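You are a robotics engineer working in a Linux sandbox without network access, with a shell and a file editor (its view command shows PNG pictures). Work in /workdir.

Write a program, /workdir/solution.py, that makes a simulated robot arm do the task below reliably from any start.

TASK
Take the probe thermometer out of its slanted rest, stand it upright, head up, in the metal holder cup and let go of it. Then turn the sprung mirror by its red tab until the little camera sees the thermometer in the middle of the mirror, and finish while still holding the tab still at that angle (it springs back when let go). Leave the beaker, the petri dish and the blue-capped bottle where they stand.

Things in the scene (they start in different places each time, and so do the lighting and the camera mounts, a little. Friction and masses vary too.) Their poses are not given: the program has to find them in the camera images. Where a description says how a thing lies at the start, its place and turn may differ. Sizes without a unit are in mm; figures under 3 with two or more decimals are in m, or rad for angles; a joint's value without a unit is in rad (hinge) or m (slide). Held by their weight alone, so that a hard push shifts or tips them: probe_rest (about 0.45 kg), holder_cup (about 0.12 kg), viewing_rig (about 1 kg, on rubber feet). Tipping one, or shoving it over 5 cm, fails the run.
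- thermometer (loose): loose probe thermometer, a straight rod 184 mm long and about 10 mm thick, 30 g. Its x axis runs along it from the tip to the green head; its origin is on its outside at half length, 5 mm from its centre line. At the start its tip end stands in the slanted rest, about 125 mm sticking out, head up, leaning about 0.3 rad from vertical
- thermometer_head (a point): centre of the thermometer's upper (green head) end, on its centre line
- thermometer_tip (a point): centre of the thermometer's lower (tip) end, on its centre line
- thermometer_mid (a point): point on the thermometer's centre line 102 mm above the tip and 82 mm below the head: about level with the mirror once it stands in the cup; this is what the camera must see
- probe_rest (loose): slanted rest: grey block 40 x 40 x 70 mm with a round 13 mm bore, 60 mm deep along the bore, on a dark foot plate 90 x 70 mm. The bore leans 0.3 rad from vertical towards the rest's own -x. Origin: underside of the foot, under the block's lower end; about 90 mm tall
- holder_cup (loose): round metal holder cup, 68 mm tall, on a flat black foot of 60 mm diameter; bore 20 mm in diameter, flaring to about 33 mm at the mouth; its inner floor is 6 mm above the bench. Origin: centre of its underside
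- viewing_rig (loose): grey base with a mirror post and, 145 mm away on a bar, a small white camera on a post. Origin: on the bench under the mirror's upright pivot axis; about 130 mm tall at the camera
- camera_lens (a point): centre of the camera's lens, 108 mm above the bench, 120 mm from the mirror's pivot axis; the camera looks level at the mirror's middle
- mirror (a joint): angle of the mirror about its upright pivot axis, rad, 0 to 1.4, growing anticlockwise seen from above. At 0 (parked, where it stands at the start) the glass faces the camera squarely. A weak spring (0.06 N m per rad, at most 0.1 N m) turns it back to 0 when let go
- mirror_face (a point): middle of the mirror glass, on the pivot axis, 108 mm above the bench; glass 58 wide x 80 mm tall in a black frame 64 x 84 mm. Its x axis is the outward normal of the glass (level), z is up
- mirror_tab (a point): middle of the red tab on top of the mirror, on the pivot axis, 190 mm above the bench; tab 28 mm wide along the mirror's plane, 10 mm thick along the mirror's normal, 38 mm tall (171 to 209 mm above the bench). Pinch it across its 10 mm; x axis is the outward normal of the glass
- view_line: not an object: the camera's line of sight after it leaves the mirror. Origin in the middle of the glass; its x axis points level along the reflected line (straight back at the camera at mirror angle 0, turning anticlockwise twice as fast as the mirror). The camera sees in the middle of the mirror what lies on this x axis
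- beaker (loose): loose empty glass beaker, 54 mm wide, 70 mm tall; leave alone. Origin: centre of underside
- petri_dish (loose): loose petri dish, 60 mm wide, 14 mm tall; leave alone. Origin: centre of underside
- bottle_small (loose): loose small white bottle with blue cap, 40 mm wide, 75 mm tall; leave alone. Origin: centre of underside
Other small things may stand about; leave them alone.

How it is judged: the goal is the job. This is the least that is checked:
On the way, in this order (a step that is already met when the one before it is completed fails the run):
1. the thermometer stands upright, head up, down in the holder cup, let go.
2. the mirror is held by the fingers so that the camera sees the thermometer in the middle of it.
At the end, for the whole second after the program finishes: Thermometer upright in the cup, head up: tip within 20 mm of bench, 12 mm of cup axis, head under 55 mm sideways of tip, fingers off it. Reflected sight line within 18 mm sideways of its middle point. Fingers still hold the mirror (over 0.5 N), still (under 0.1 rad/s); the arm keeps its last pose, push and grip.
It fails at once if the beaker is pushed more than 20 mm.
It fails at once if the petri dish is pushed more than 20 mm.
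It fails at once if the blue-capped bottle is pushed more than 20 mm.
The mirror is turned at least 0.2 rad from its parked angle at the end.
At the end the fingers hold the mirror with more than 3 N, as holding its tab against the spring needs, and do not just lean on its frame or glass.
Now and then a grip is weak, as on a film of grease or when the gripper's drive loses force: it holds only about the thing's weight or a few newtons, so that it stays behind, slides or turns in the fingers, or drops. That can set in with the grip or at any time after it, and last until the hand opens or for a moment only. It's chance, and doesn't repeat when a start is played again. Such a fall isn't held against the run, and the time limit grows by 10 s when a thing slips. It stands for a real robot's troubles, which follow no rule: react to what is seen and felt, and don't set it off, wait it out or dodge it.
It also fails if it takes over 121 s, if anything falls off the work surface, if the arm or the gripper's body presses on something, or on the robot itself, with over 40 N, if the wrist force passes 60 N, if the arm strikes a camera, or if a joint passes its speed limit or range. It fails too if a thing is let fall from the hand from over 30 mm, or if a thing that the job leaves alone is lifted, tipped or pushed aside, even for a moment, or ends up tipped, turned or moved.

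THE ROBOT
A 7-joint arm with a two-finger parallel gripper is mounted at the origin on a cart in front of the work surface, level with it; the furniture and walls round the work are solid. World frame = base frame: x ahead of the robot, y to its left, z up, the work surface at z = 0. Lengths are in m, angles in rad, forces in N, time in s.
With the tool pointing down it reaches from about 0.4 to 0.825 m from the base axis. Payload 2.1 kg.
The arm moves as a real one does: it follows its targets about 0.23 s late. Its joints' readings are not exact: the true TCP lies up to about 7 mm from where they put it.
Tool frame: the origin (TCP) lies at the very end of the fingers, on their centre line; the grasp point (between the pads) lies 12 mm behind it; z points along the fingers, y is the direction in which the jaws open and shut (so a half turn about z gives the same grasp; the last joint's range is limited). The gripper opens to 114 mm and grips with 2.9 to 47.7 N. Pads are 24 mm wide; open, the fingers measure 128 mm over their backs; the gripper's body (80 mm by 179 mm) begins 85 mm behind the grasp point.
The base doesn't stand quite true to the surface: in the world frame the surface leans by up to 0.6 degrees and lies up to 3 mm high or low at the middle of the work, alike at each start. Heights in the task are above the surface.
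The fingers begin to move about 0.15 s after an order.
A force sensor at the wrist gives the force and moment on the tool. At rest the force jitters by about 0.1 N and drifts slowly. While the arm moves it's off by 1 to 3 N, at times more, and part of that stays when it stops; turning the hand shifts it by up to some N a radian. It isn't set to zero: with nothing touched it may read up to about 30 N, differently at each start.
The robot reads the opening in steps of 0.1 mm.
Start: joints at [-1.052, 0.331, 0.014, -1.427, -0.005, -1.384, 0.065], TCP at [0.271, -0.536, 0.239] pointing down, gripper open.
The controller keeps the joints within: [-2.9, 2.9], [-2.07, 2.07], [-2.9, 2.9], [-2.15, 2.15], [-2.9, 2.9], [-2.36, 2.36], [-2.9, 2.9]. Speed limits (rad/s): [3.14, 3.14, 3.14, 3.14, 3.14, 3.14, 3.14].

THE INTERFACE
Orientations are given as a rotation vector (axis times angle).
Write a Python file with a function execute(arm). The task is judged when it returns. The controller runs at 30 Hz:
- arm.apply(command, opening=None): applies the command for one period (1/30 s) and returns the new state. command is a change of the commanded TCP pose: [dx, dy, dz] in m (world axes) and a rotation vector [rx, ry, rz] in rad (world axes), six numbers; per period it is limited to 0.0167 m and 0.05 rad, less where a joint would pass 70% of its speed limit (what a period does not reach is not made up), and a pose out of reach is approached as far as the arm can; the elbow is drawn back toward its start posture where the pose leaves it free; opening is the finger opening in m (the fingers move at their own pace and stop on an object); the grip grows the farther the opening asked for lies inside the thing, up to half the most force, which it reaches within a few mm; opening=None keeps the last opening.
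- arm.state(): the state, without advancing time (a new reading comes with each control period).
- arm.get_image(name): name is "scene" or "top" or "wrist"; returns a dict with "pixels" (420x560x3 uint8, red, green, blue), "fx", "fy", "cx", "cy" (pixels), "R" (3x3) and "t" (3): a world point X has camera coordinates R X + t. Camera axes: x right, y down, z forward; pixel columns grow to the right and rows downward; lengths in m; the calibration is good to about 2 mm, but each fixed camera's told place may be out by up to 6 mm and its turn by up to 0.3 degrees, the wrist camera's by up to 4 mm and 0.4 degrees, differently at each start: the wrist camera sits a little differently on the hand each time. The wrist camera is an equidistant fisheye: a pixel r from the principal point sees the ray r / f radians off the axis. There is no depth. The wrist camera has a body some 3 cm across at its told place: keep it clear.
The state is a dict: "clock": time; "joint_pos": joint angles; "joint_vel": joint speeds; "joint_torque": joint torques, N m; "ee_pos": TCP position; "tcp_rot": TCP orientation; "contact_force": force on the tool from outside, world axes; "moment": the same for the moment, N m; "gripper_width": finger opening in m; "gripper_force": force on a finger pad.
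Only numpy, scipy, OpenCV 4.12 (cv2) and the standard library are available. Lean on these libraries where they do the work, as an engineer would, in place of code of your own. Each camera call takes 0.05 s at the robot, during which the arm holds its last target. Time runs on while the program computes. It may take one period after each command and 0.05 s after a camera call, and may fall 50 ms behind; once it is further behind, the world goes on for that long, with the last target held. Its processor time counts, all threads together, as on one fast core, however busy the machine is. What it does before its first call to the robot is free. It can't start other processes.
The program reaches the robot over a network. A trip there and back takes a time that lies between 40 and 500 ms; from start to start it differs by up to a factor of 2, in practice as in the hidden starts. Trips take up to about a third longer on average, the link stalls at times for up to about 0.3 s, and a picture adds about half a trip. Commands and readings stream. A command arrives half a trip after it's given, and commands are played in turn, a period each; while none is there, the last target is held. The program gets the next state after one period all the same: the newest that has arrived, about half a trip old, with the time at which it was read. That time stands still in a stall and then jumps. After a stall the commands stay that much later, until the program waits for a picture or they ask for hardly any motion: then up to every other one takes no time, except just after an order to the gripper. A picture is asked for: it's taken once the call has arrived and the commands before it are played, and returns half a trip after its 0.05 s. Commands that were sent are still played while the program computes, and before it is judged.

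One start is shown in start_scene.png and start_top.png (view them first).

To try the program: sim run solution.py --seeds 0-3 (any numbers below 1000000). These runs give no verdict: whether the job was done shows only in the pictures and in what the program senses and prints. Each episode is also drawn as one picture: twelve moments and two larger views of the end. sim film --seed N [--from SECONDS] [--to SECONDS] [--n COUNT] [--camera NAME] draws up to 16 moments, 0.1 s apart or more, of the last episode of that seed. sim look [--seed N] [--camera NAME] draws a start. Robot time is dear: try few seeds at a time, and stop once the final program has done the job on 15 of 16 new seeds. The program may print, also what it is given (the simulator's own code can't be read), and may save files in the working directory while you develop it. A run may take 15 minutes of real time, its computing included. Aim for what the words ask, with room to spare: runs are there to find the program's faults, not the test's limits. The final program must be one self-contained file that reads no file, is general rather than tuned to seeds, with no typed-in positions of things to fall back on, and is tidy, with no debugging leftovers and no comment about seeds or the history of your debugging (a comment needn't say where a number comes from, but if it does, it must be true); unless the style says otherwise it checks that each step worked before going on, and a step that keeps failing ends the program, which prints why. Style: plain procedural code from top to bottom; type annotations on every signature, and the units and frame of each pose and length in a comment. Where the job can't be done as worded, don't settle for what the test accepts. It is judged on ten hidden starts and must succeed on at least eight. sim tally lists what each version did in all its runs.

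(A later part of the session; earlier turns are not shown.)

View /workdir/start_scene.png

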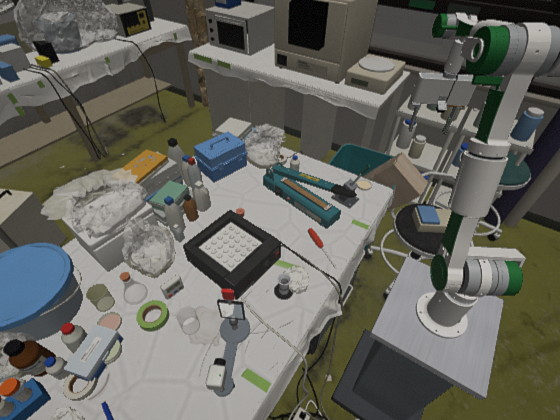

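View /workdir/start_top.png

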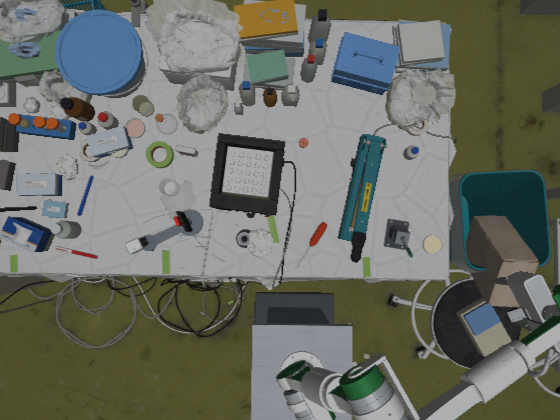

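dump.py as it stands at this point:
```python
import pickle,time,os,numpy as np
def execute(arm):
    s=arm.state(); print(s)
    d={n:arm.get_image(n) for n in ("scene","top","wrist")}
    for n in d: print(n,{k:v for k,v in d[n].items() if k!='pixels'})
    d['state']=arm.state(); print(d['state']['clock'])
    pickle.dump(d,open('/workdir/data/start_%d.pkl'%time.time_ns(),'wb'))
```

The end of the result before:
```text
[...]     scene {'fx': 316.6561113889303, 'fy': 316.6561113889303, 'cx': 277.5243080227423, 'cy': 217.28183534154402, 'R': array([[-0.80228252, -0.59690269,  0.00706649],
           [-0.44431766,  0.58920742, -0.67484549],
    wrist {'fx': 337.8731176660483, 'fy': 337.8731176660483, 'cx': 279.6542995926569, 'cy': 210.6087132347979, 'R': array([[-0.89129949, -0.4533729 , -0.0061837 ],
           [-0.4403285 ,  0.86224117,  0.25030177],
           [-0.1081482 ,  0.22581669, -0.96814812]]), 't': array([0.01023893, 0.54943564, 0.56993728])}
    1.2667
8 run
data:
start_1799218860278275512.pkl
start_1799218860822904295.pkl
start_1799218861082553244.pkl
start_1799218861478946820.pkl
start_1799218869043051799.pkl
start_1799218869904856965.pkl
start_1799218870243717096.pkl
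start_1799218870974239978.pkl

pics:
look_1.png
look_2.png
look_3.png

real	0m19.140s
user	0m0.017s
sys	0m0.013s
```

```bash
cd /workdir; cat > m.py <<'E'
import pickle,glob,cv2,numpy as np
D=[pickle.load(open(f,'rb')) for f in sorted(glob.glob('data/start_*'))]
def ortho(im,z=0,x=(0.25,0.85),y=(-0.6,0.7),res=0.0015):
    X,Y=np.meshgrid(np.arange(x[1],x[0],-res),np.arange(y[1],y[0],-res),indexing='ij')
    P=np.stack([X,Y,0*X+z],-1)@im['R'].T+im['t']
    u=(im['fx']*P[...,0]/P[...,2]+im['cx']).astype('f4');v=(im['fy']*P[...,1]/P[...,2]+im['cy']).astype('f4')
    return cv2.remap(im['pixels'],u,v,cv2.INTER_CUBIC)[...,::-1]
o=[ortho(d['top']) for d in D]
cv2.imwrite('pics/a.png',np.vstack([np.hstack(o[i:i+2]) for i in range(0,8,2)]))
for d in D: print([np.round(-d[n]['R'].T@d[n]['t'],3) for n in('scene','top','wrist')])
from scipy.spatial.transform import Rotation as Ro
d=D[0];Rt=Ro.from_rotvec(d['state']['tcp_rot']).as_matrix();w=d['wrist']
print(Rt, Rt.T@(-w['R'].T@w['t']-d['state']['ee_pos']), Rt.T@w['R'].T)
o=[d['wrist']['pixels'][...,::-1] for d in D]
cv2.imwrite('pics/b.png',np.vstack([np.hstack(o[i:i+3]) for i in range(0,6,3)]))
E
python3 m.py
```

View /workdir/pics/a.png

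View /workdir/pics/b.png

```text
[array([0.165, 0.607, 0.837]), array([0.435, 0.066, 1.503]), array([ 0.313, -0.598,  0.414])]
[array([0.145, 0.588, 0.843]), array([0.421, 0.058, 1.532]), array([ 0.313, -0.598,  0.414])]
[array([0.149, 0.588, 0.834]), array([0.435, 0.077, 1.508]), array([ 0.313, -0.598,  0.414])]
[array([0.154, 0.6  , 0.847]), array([0.436, 0.058, 1.527]), array([ 0.313, -0.598,  0.414])]
[array([0.167, 0.617, 0.861]), array([0.418, 0.047, 1.528]), array([ 0.313, -0.598,  0.414])]
[array([0.154, 0.616, 0.837]), array([0.41 , 0.064, 1.531]), array([ 0.313, -0.598,  0.414])]
[array([0.16 , 0.611, 0.859]), array([0.436, 0.065, 1.5  ]), array([ 0.313, -0.598,  0.414])]
[array([0.136, 0.595, 0.833]), array([0.435, 0.076, 1.499]), array([ 0.313, -0.598,  0.414])]
[[ 0.45348801 -0.89125152  0.00439872]
 [-0.89126148 -0.45347502  0.00365791]
 [-0.00126541 -0.00557923 -0.99998364]] [ 0.07498465 -0.00598809 -0.17800384] [[-1.19861144e-04 -9.68483108e-01 -2.49079213e-01]
 [ 9.99999818e-01  3.11322133e-05 -6.02266819e-04]
 [ 5.91039628e-04 -2.49079240e-01  9.68482929e-01]]
```

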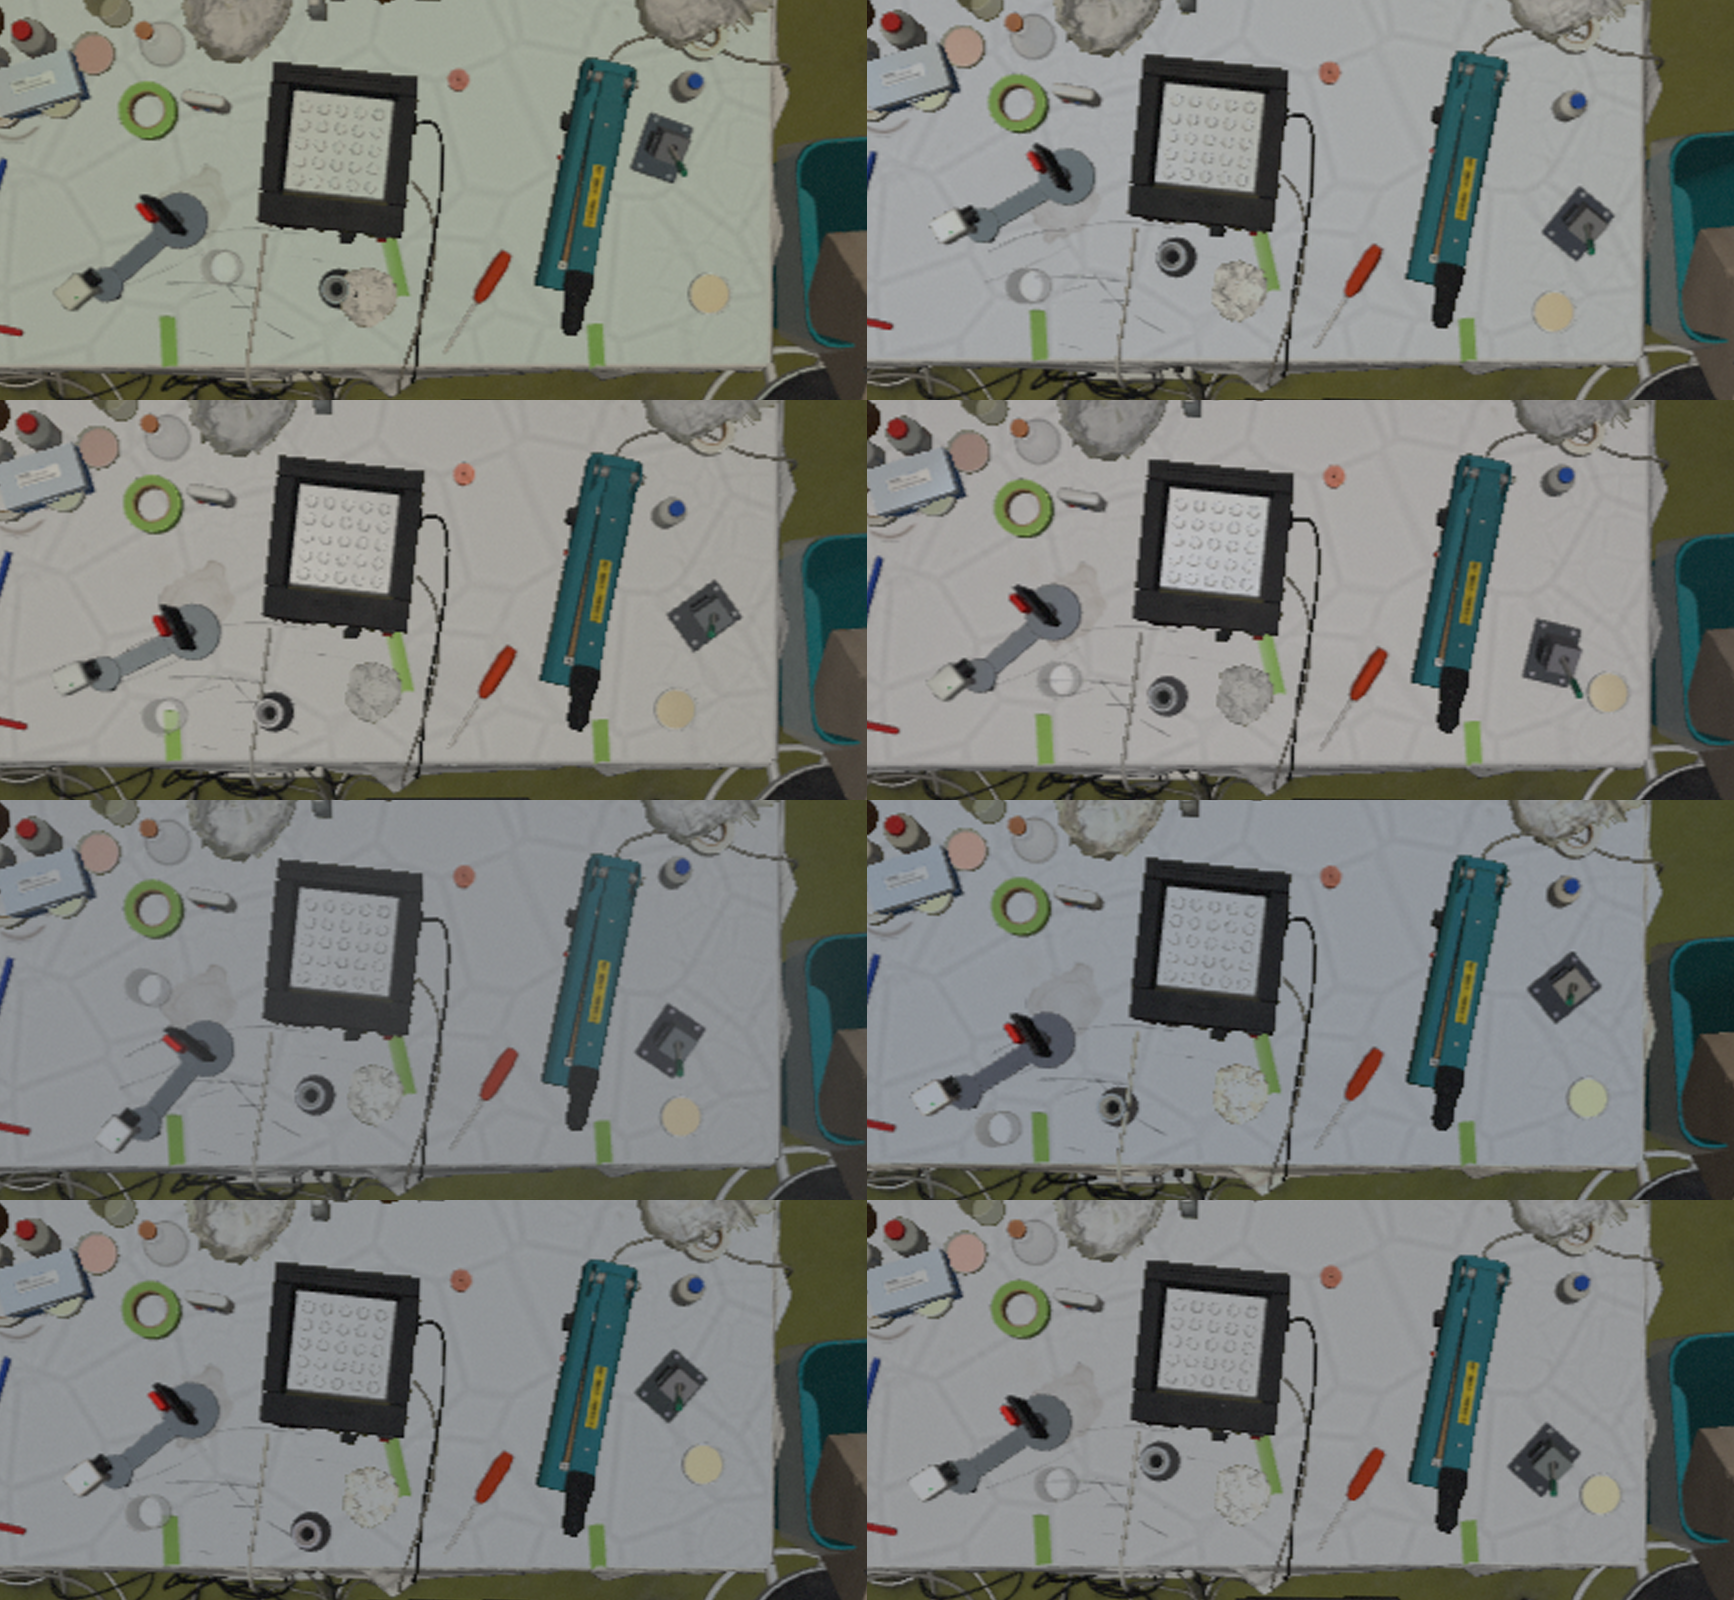

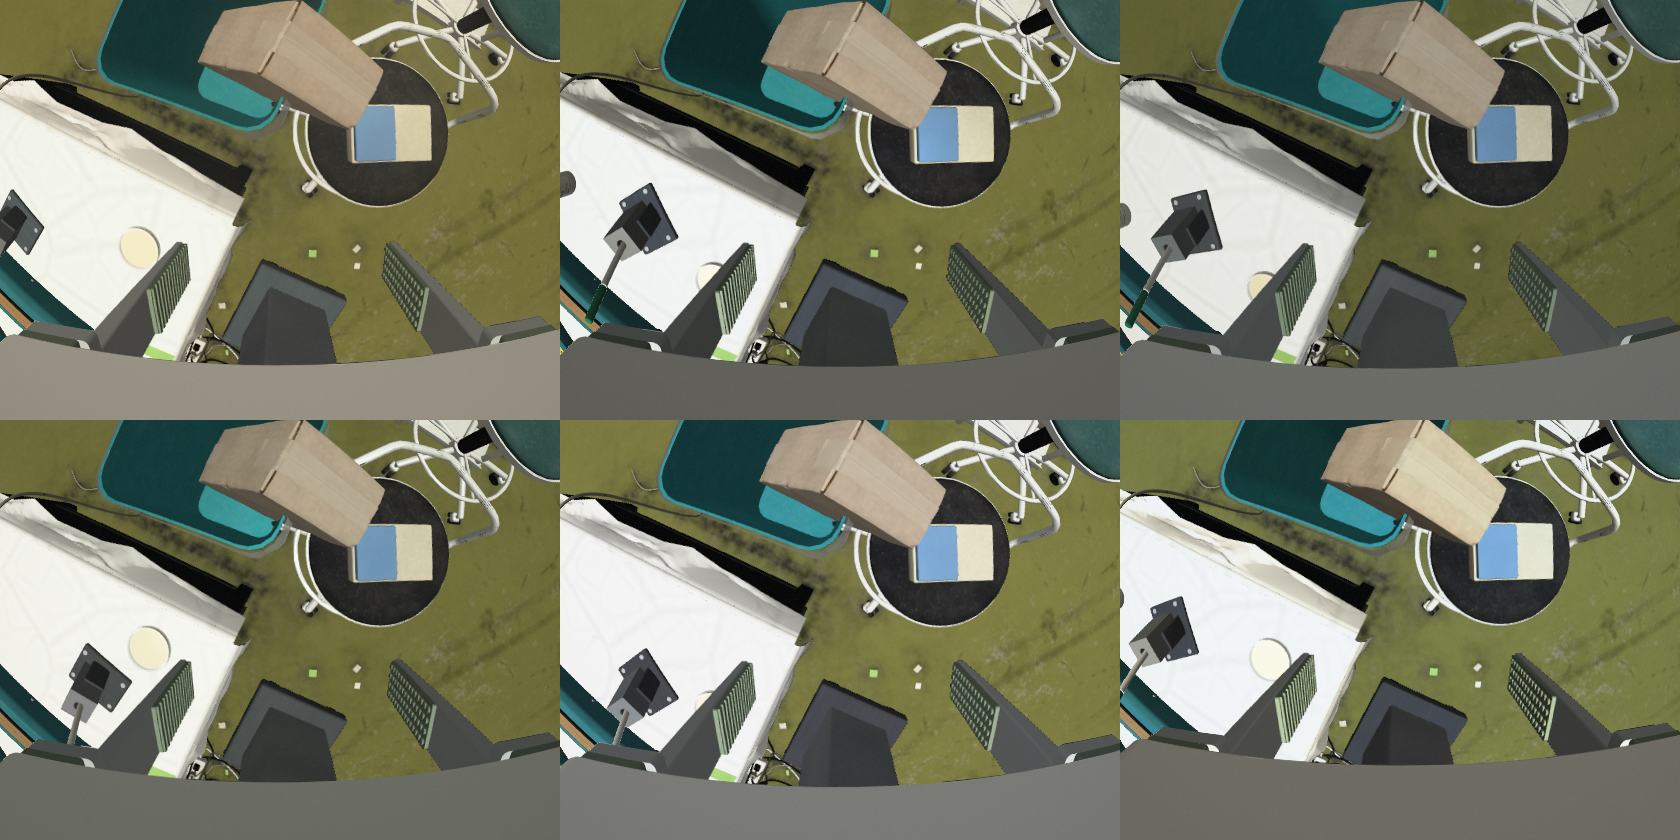

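```bash
cd /workdir; cat > m2.py <<'E'
import pickle,glob,cv2,numpy as np
D=[pickle.load(open(f,'rb')) for f in sorted(glob.glob('data/start_*'))]
z=lambda a,k:cv2.resize(a[...,::-1],None,fx=k,fy=k,interpolation=cv2.INTER_NEAREST)
cv2.imwrite('pics/a.png',np.vstack([np.hstack([z(d['top']['pixels'][150:290,100:290],4),z(d['top']['pixels'][140:280,360:450],4),z(d['scene']['pixels'][265:405,170:330],4)]) for d in D[:3]]))
cv2.imwrite('pics/b.png',np.vstack([z(d['wrist']['pixels'][170:380,0:560],3) for d in D[1:3]]))
E
python3 m2.py
```

View /workdir/pics/a.png

View /workdir/pics/b.png

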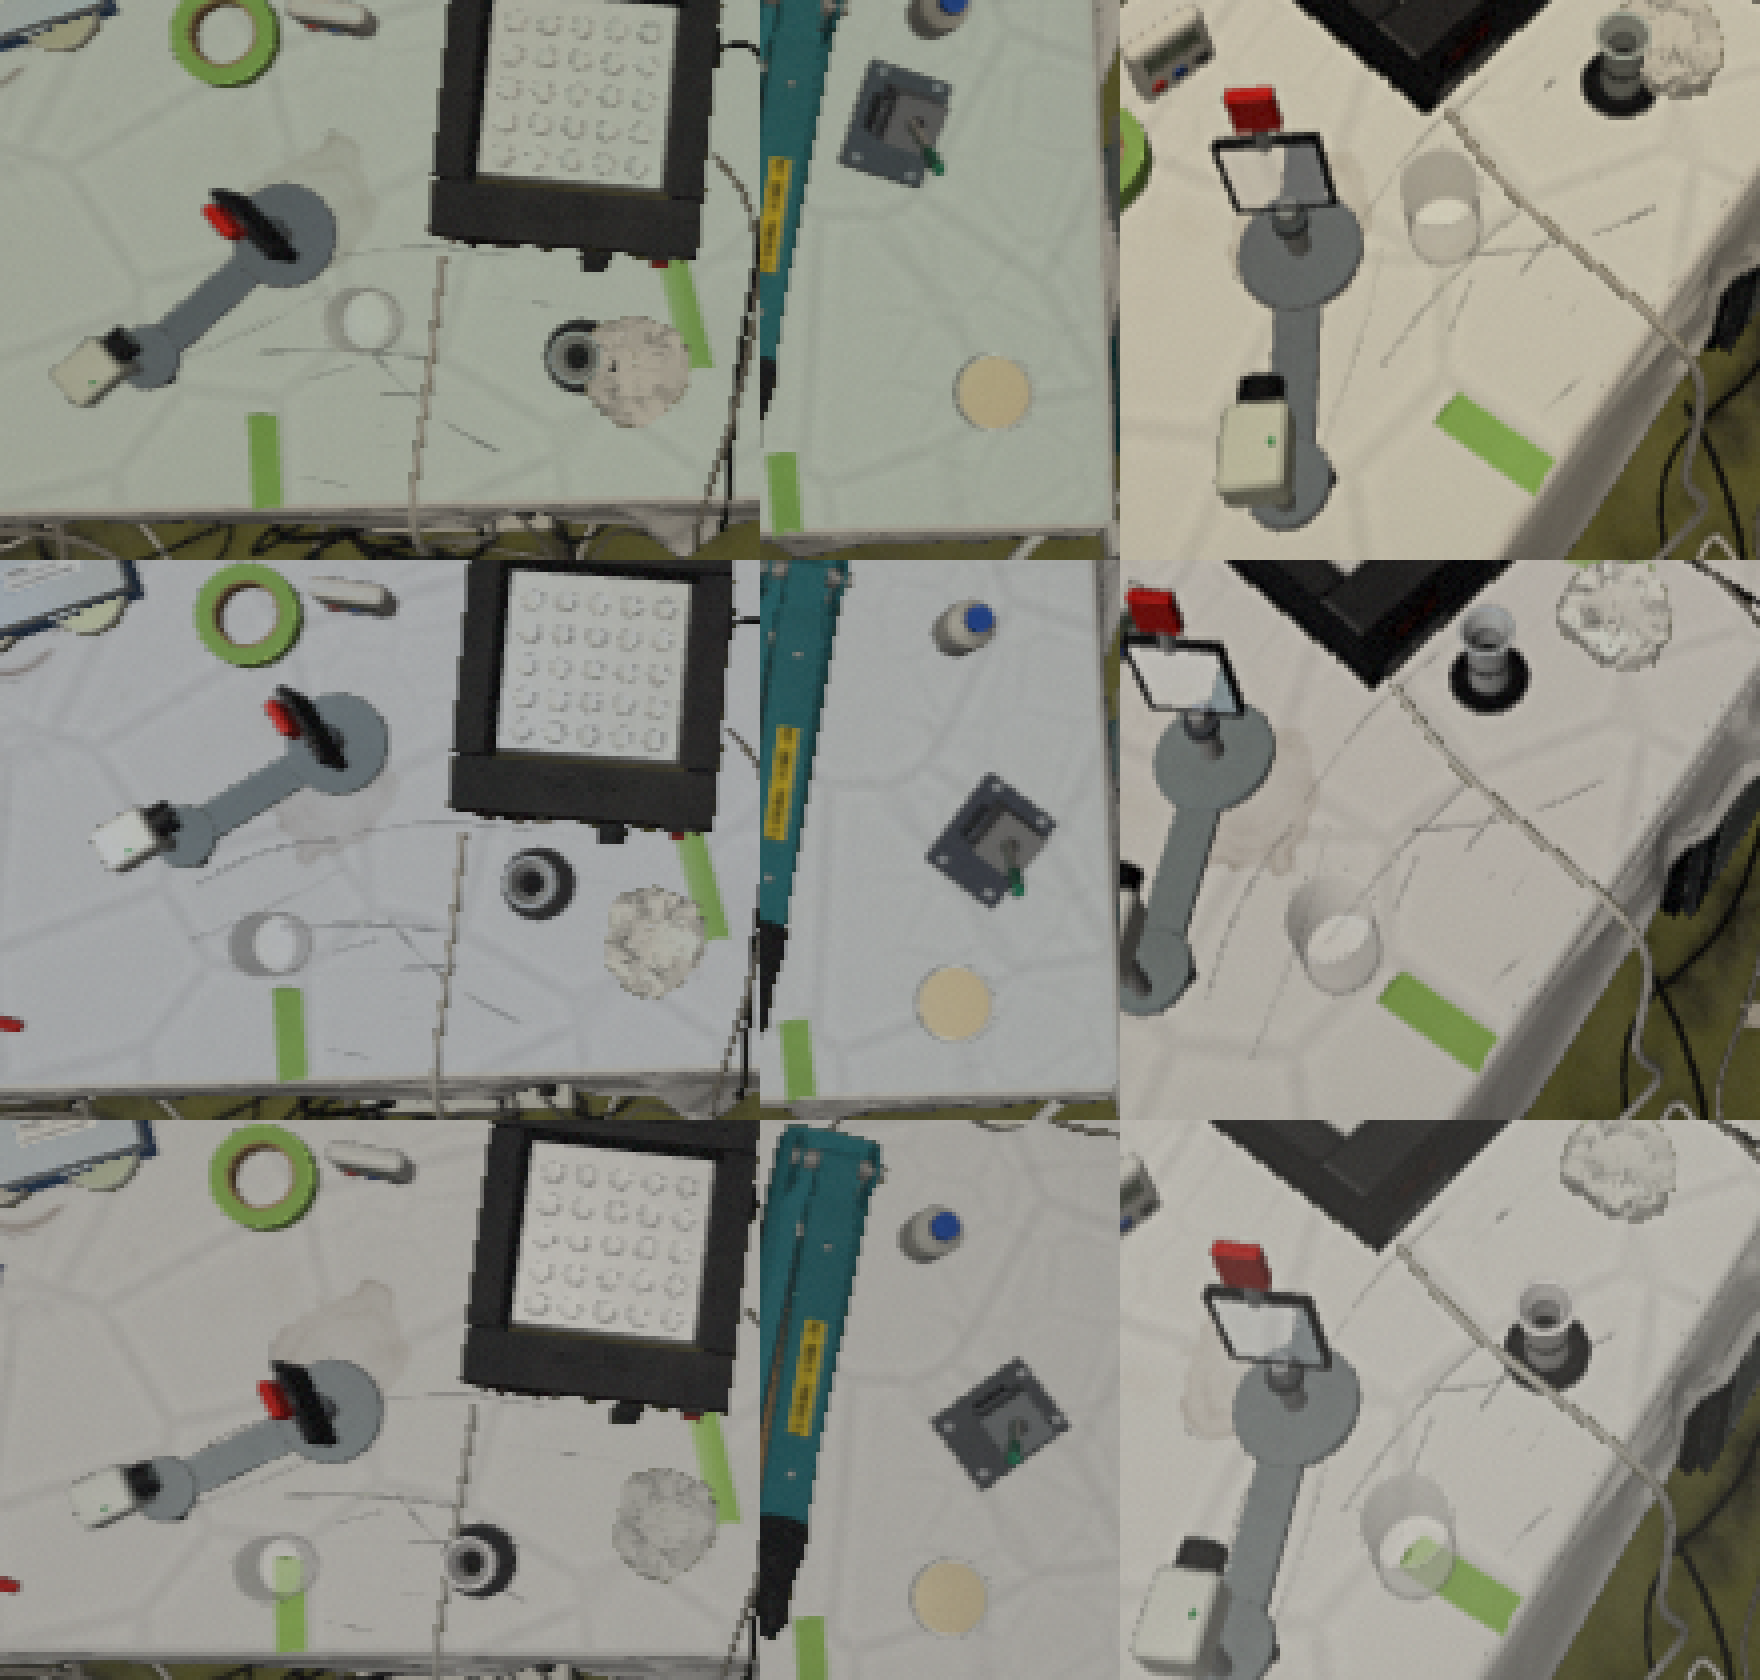

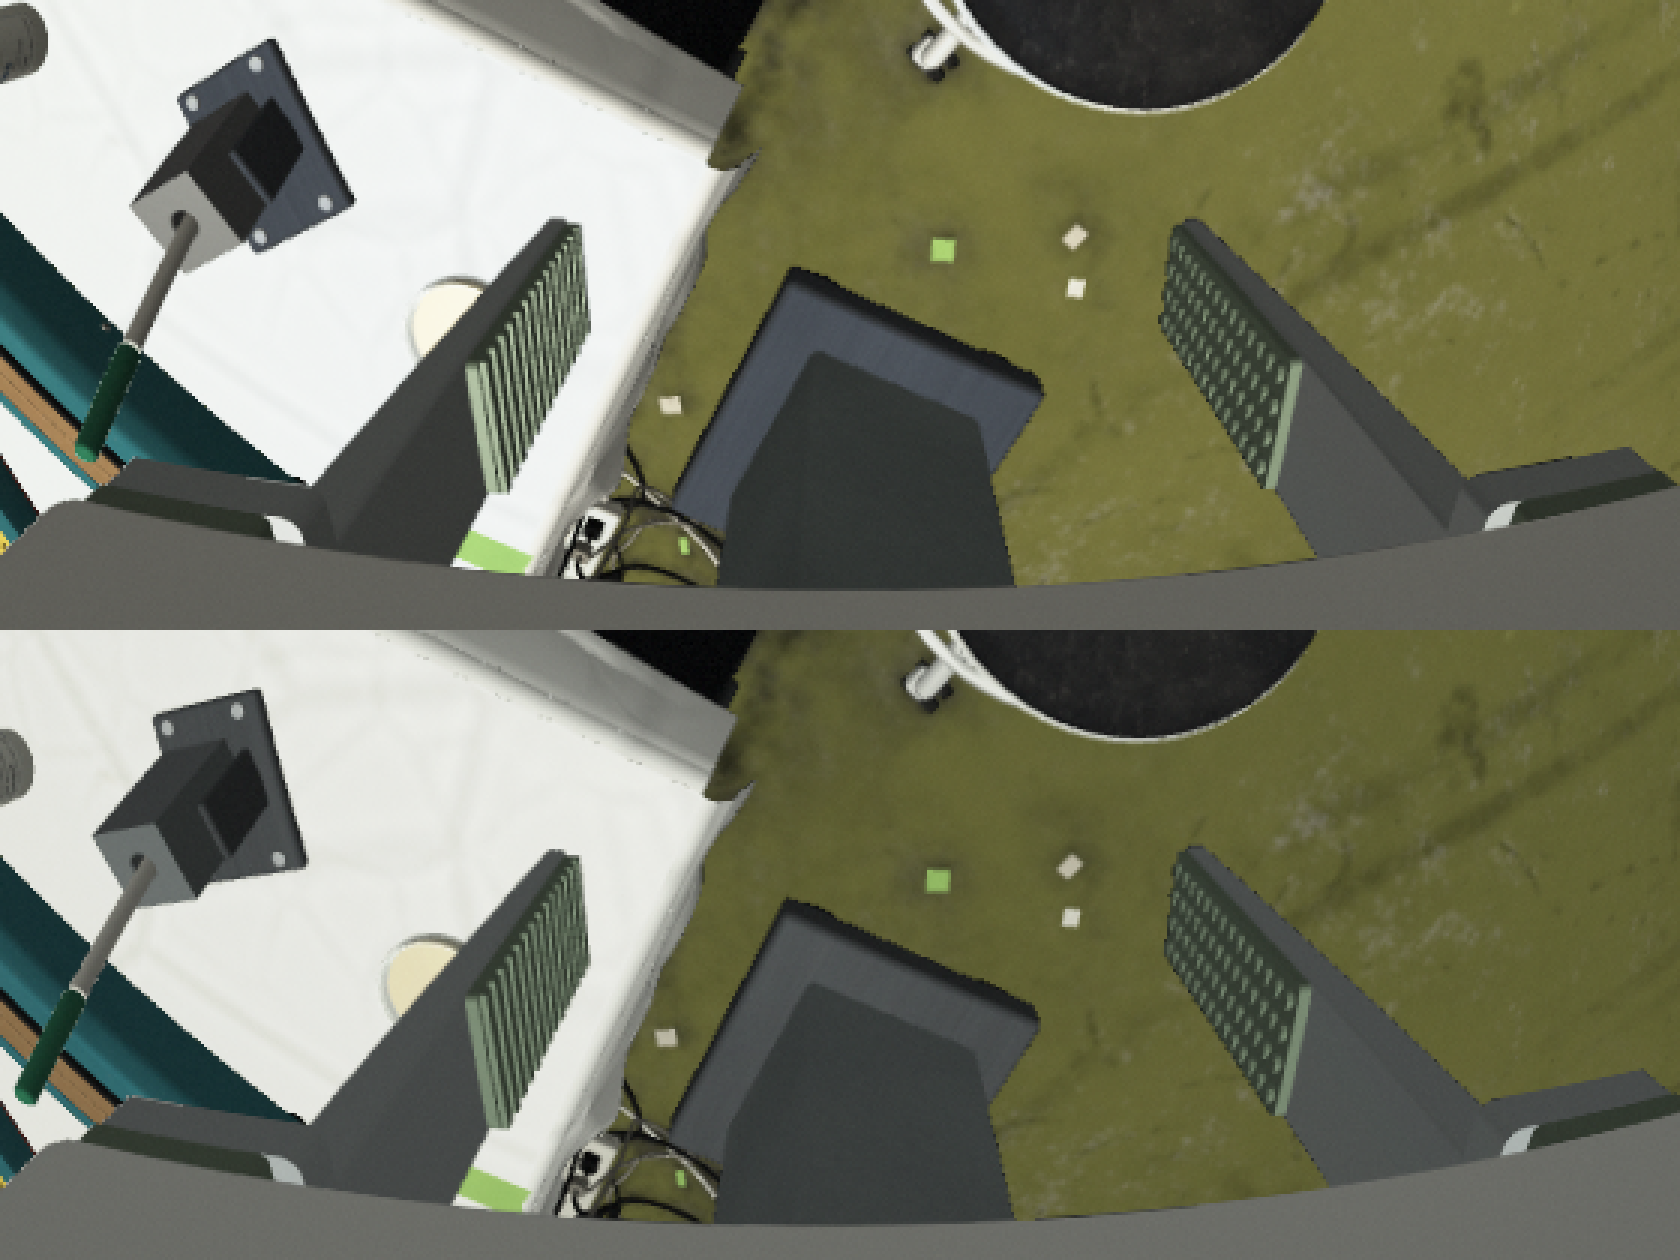

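```bash
cd /workdir; cat > dump.py <<'E'
import pickle,time,os,numpy as np
def execute(arm):
    d={n:arm.get_image(n) for n in ("scene","top","wrist")}
    d['state']=arm.state(); f='/workdir/data/start_%d.pkl'%time.time_ns(); print(f)
    pickle.dump(d,open(f,'wb'))
E
sim run dump.py --seeds 8-31 > o.txt; tail -3 o.txt
cat > m.py <<'E'
import pickle,glob,cv2,numpy as np
D=[pickle.load(open(f,'rb')) for f in sorted(glob.glob('data/start_*'))]
def ortho(im,z=0,x=(0.28,0.78),y=(-0.55,0.68),res=0.0025):
    X,Y=np.meshgrid(np.arange(x[1],x[0],-res),np.arange(y[1],y[0],-res),indexing='ij')
    P=np.stack([X,Y,0*X+z],-1)@im['R'].T+im['t']
    u=(im['fx']*P[...,0]/P[...,2]+im['cx']).astype('f4');v=(im['fy']*P[...,1]/P[...,2]+im['cy']).astype('f4')
    return cv2.remap(im['pixels'],u,v,cv2.INTER_CUBIC)[...,::-1]
o=[ortho(d['top']) for d in D[8:]]
cv2.imwrite('pics/a.png',np.vstack([np.hstack(o[i:i+3]) for i in range(0,24,3)]))
E
python3 m.py
```

View /workdir/pics/a.png

```text
  printed:
    /workdir/data/start_1799219033945228651.pkl
24 run
```

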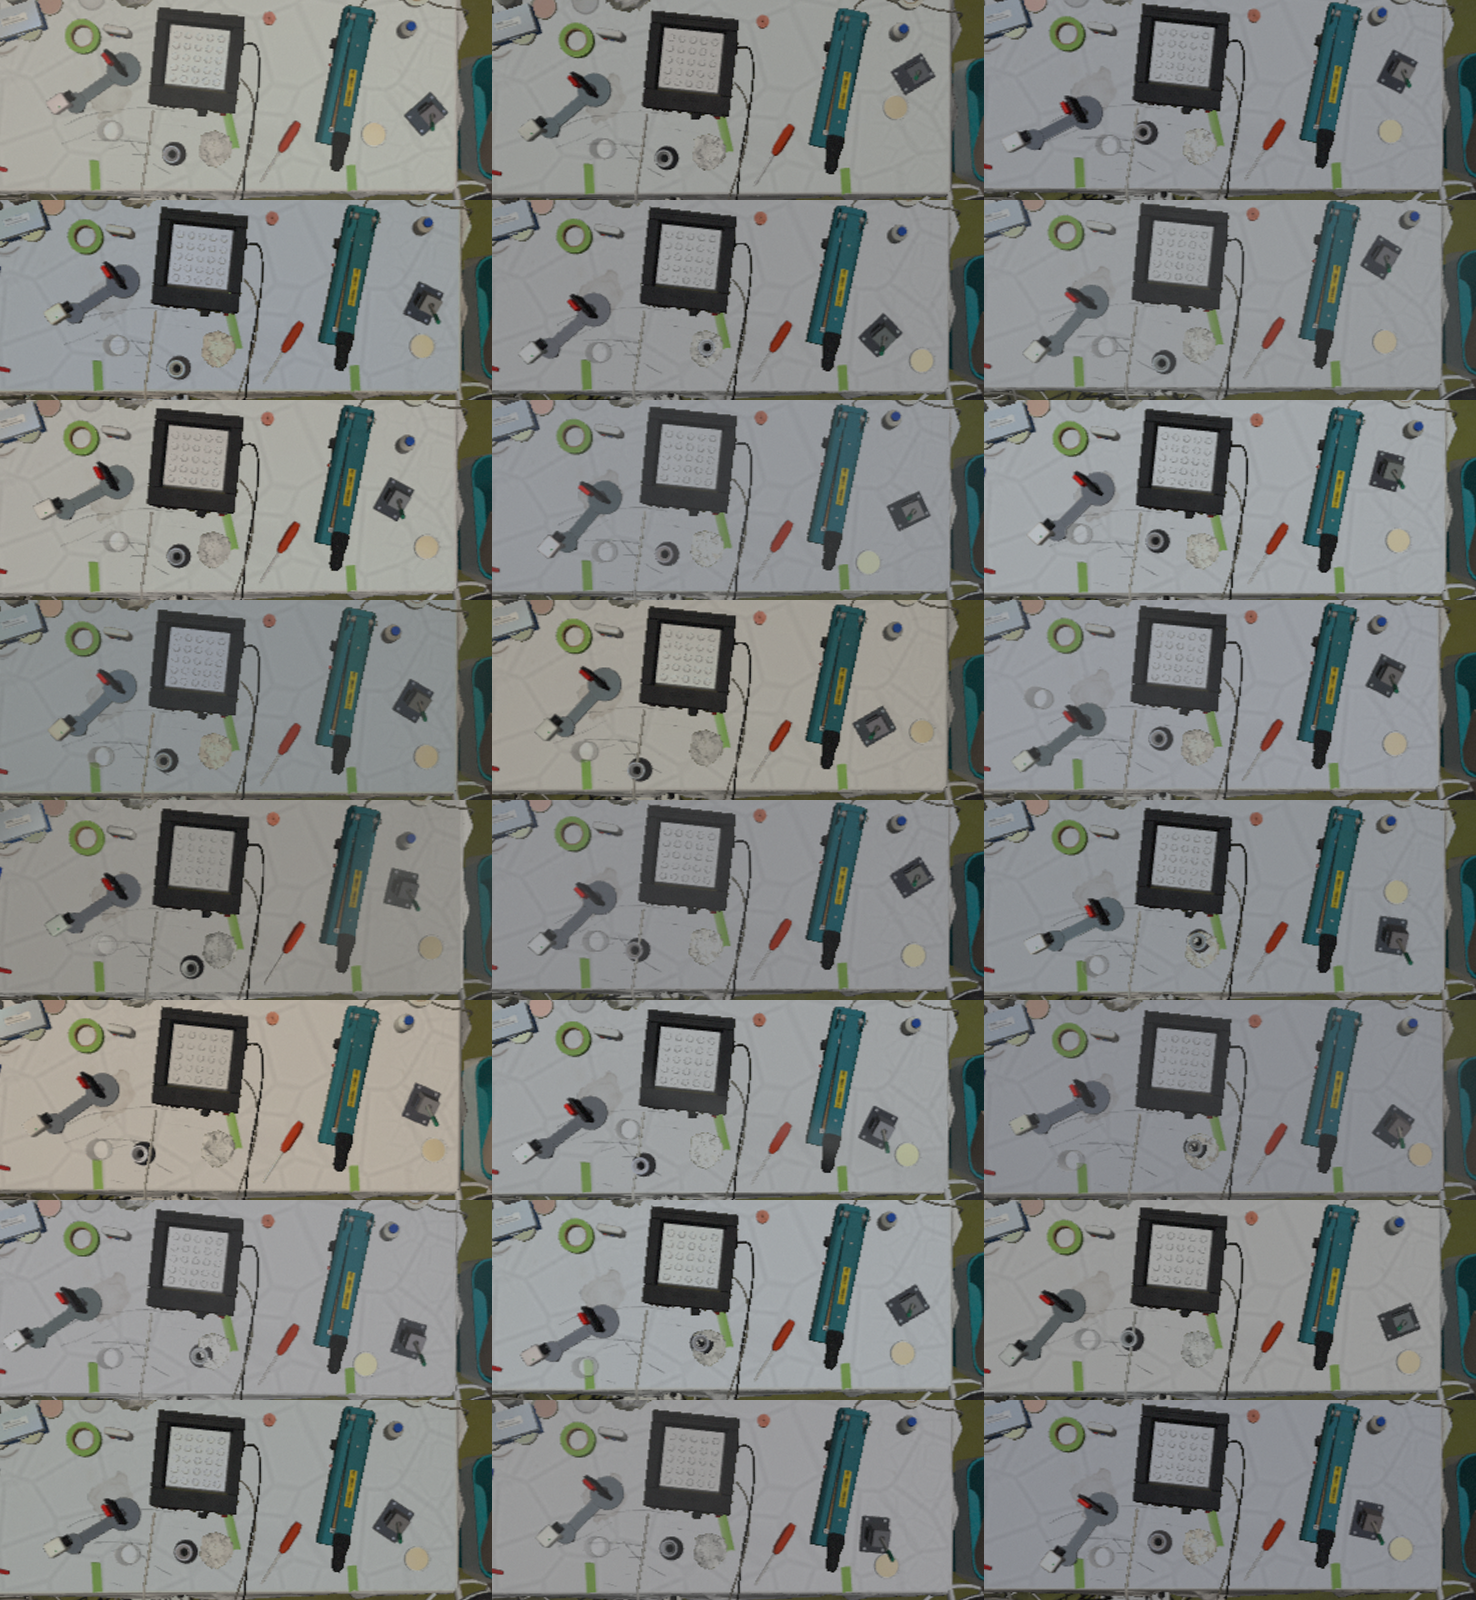

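```bash
cd /workdir; cat > m2.py <<'E'
import pickle,glob,cv2,numpy as np
D=[pickle.load(open(f,'rb')) for f in sorted(glob.glob('data/start_*'))]
def crop(im,X,r,k):
    p=im['R']@X+im['t'];u=int(im['fx']*p[0]/p[2]+im['cx']);v=int(im['fy']*p[1]/p[2]+im['cy'])
    return cv2.resize(im['pixels'][v-r:v+r,u-r:u+r,::-1],None,fx=k,fy=k,interpolation=cv2.INTER_NEAREST)
X=np.array([0.41,0.16,0.03])
cv2.imwrite('pics/a.png',np.vstack([np.hstack([crop(D[i][n],X,25,6) for i in (12,22,25,26,27,29)]) for n in('top','scene')]))
E
python3 m2.py; grep -B3 -E "$(ls data | sed -n '13p;23p;26p;27p;28p'| paste -sd'|')" o.txt | grep -E 'seed|start_'
```

View /workdir/pics/a.png

```text
seed 12: ran (2.31 s)
    /workdir/data/start_1799218994816543636.pkl
seed 22: ran (2.53 s)
    /workdir/data/start_1799219013822105646.pkl
seed 25: ran (2.33 s)
    /workdir/data/start_1799219021768752910.pkl
seed 26: ran (2.63 s)
    /workdir/data/start_1799219023265598575.pkl
seed 27: ran (2.58 s)
    /workdir/data/start_1799219025691840848.pkl
```

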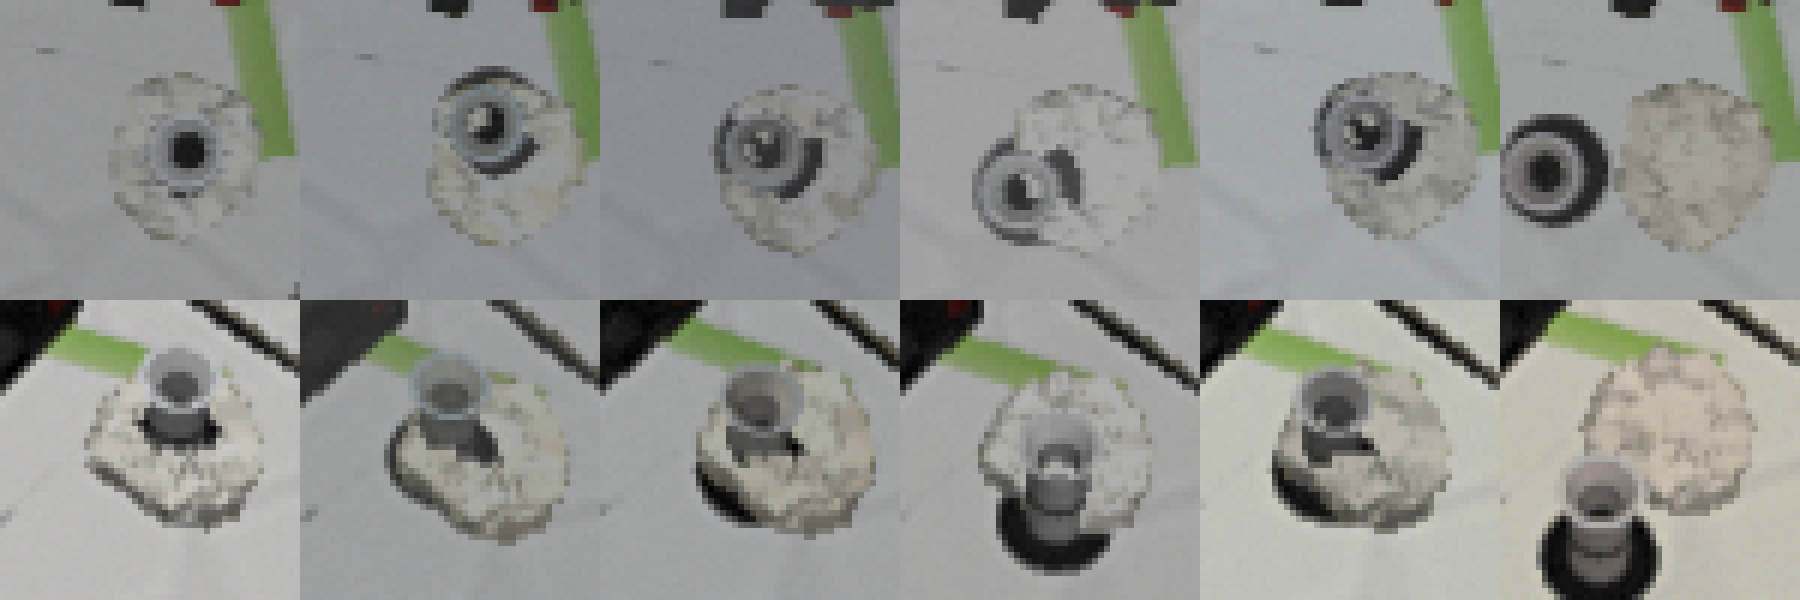

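```bash
cd /workdir; cat > lib.py <<'E'
import cv2,numpy as np
from scipy.spatial.transform import Rotation as Rot
from scipy import ndimage
def project(im,X):
    P=np.asarray(X)@im['R'].T+im['t']
    if im.get('fisheye'):
        r=np.maximum(np.hypot(P[...,0],P[...,1]),1e-12); k=np.arctan2(r,P[...,2])/r
    else: k=1/P[...,2]
    return np.stack([im['fx']*k*P[...,0]+im['cx'],im['fy']*k*P[...,1]+im['cy']],-1)
def rays(im,uv):
    uv=np.asarray(uv,float)
    x=(uv[...,0]-im['cx'])/im['fx'];y=(uv[...,1]-im['cy'])/im['fy']
    if im.get('fisheye'):
        r=np.hypot(x,y);s=np.sinc(r/np.pi);d=np.stack([s*x,s*y,np.cos(r)],-1)
    else: d=np.stack([x,y,np.ones_like(x)],-1)
    d=d@im['R'];return d/np.linalg.norm(d,axis=-1,keepdims=True)
def eye(im): return -im['R'].T@im['t']
def on_plane(im,uv,z):
    d=rays(im,uv);c=eye(im);return c+d*((z-c[2])/d[...,2])[...,None]
def tri(ims,uvs):
    A=0;b=0
    for im,uv in zip(ims,uvs):
        d=rays(im,uv);M=np.eye(3)-np.outer(d,d);A=A+M;b=b+M@eye(im)
    return np.linalg.solve(A,b)
def ortho(im,z,xs,ys):
    X,Y=np.meshgrid(xs,ys,indexing='ij');uv=project(im,np.stack([X,Y,0*X+z],-1)).astype('f4')
    return cv2.remap(im['pixels'],uv,None,cv2.INTER_CUBIC,borderMode=cv2.BORDER_REPLICATE)
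E
cat > m3.py <<'E'
import pickle,glob,time
from lib import *
D=[pickle.load(open(f,'rb')) for f in sorted(glob.glob('data/start_*'))]
res=0.002
xs=np.arange(0.25,0.85,res);ys=np.arange(-0.7,0.7,res)
def ringscore(g,radii):
    # mean and spread of brightness on rings
    out=[]
    for r in radii:
        n=int(r/res)+3;yy,xx=np.mgrid[-n:n+1,-n:n+1];k=np.maximum(0,1-abs(np.hypot(xx,yy)-r/res)).astype('f4');k/=k.sum()
        m=cv2.filter2D(g,-1,k);out.append((m,np.maximum(cv2.filter2D(g*g,-1,k)-m*m,0)))
    return out
for i,d in enumerate(D):
    t=time.time()
    g=ortho(d['top'],0.06,xs,ys).astype('f4').mean(-1);g/=np.percentile(g,70)
    (a,va),(b,vb),(c,vc),(e,ve)=ringscore(g,[0.005,0.013,0.018,0.035])
    s=(b-a)*.5+(c-a)*.5+0.3*(e-a)-1.0*np.sqrt(vb)-1.0*np.sqrt(vc)
    g2=ortho(d['scene'],0.068,xs,ys).astype('f4').mean(-1);g2/=np.percentile(g2,80)
    (a,va),(b,vb),(c,vc)=ringscore(g2,[0.008,0.013,0.018])
    s2=(c-a)*.5+.5*(c-b)-0.5*np.sqrt(vc)
    s2=ndimage.maximum_filter(s2,11)
    S=s+s2
    pk=(S==ndimage.maximum_filter(S,21));I=np.argwhere(pk);o=np.argsort(-S[pk])[:3]
    print(i,[(round(float(xs[I[k,0]]),3),round(float(ys[I[k,1]]),3),round(float(s[tuple(I[k])]),2),round(float(s2[tuple(I[k])]),2)) for k in o],round(time.time()-t,2))
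E
python3 m3.py
```

```text
0 [(0.418, 0.19, 0.63, 0.23), (0.714, -0.322, 0.23, 0.27), (0.692, 0.698, 0.21, 0.13)] 0.17
1 [(0.464, 0.236, 0.56, 0.19), (0.848, 0.114, 0.61, 0.09), (0.848, 0.18, 0.46, 0.07)] 0.15
2 [(0.382, 0.288, 0.62, 0.25), (0.676, -0.298, 0.28, 0.29), (0.848, 0.112, 0.49, 0.05)] 0.15
3 [(0.406, 0.248, 0.59, 0.27), (0.724, -0.33, 0.21, 0.31), (0.848, 0.108, 0.28, 0.01)] 0.15
4 [(0.408, 0.228, 0.53, 0.23), (0.736, -0.308, 0.23, 0.18), (0.808, 0.688, 0.1, 0.19)] 0.15
5 [(0.39, 0.322, 0.67, 0.27), (0.708, -0.338, 0.32, 0.31), (0.754, 0.328, 0.23, 0.15)] 0.15
6 [(0.354, 0.234, 0.72, 0.24), (0.71, -0.326, 0.35, 0.31), (0.44, 0.698, 0.45, 0.01)] 0.15
7 [(0.458, 0.26, 0.77, 0.21), (0.714, -0.352, 0.36, 0.27), (0.75, 0.328, 0.25, 0.09)] 0.15
8 [(0.396, 0.244, 0.5, 0.22), (0.704, -0.33, 0.23, 0.23), (0.44, 0.698, 0.36, 0.01)] 0.16
9 [(0.386, 0.244, 0.56, 0.22), (0.694, -0.332, 0.22, 0.22), (0.838, -0.166, -0.01, 0.31)] 0.15
10 [(0.45, 0.276, 0.61, 0.24), (0.848, 0.114, 0.64, 0.04), (0.848, 0.18, 0.4, 0.11)] 0.15
11 [(0.362, 0.234, 0.74, 0.26), (0.71, -0.368, 0.29, 0.18), (0.848, 0.11, 0.31, 0.05)] 0.15
12 [(0.414, 0.14, 0.85, 0.27), (0.69, -0.326, 0.32, 0.31), (0.442, 0.698, 0.42, 0.0)] 0.15
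13 [(0.374, 0.23, 0.53, 0.28), (0.848, 0.118, 0.33, 0.04), (0.45, 0.698, 0.35, -0.0)] 0.14
14 [(0.39, 0.232, 0.6, 0.22), (0.668, -0.324, 0.22, 0.3), (0.436, 0.698, 0.38, 0.0)] 0.14
15 [(0.396, 0.242, 0.51, 0.24), (0.724, -0.31, 0.25, 0.27), (0.44, 0.698, 0.35, 0.01)] 0.14
16 [(0.428, 0.246, 0.64, 0.29), (0.848, -0.166, -0.0, 0.32), (0.466, 0.498, 0.22, 0.08)] 0.14
17 [(0.38, 0.264, 0.51, 0.27), (0.692, -0.292, 0.22, 0.33), (0.436, 0.698, 0.4, -0.0)] 0.14
18 [(0.356, 0.31, 0.56, 0.26), (0.698, -0.314, 0.27, 0.32), (0.442, 0.698, 0.47, -0.0)] 0.14
19 [(0.434, 0.238, 0.51, 0.26), (0.714, -0.296, 0.26, 0.24), (0.848, 0.046, 0.28, 0.12)] 0.14
20 [(0.364, 0.2, 0.47, 0.35), (0.676, -0.324, 0.1, 0.28), (0.792, 0.456, 0.23, 0.06)] 0.14
21 [(0.406, 0.314, 0.42, 0.31), (0.848, 0.12, 0.54, 0.07), (0.716, -0.326, 0.28, 0.27)] 0.14
22 [(0.428, 0.14, 0.43, 0.17), (0.716, -0.318, 0.32, 0.25), (0.786, 0.626, 0.13, 0.25)] 0.14
23 [(0.398, 0.322, 0.47, 0.22), (0.716, -0.326, 0.29, 0.27), (0.848, 0.106, 0.27, 0.1)] 0.14
24 [(0.37, 0.3, 0.73, 0.28), (0.71, -0.36, 0.35, 0.18), (0.748, 0.334, 0.32, 0.15)] 0.13
25 [(0.412, 0.152, 0.3, 0.19), (0.514, 0.512, -0.06, 0.43), (0.708, -0.372, 0.19, 0.15)] 0.14
26 [(0.39, 0.178, 0.48, 0.11), (0.698, -0.288, 0.3, 0.28), (0.804, 0.698, 0.17, 0.21)] 0.14
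27 [(0.422, 0.154, 0.35, 0.26), (0.848, 0.114, 0.48, 0.03), (0.722, -0.298, 0.23, 0.26)] 0.14
28 [(0.434, 0.308, 0.59, 0.31), (0.71, -0.336, 0.24, 0.25), (0.802, 0.698, 0.17, 0.2)] 0.14
29 [(0.402, 0.214, 0.68, 0.25), (0.7, -0.298, 0.27, 0.33), (0.694, 0.548, 0.21, 0.16)] 0.14
30 [(0.41, 0.23, 0.43, 0.32), (0.712, -0.346, 0.17, 0.24), (0.29, 0.22, 0.27, 0.02)] 0.14
31 [(0.426, 0.24, 0.67, 0.26), (0.848, 0.116, 0.54, 0.01), (0.712, -0.294, 0.3, 0.24)] 0.14
```

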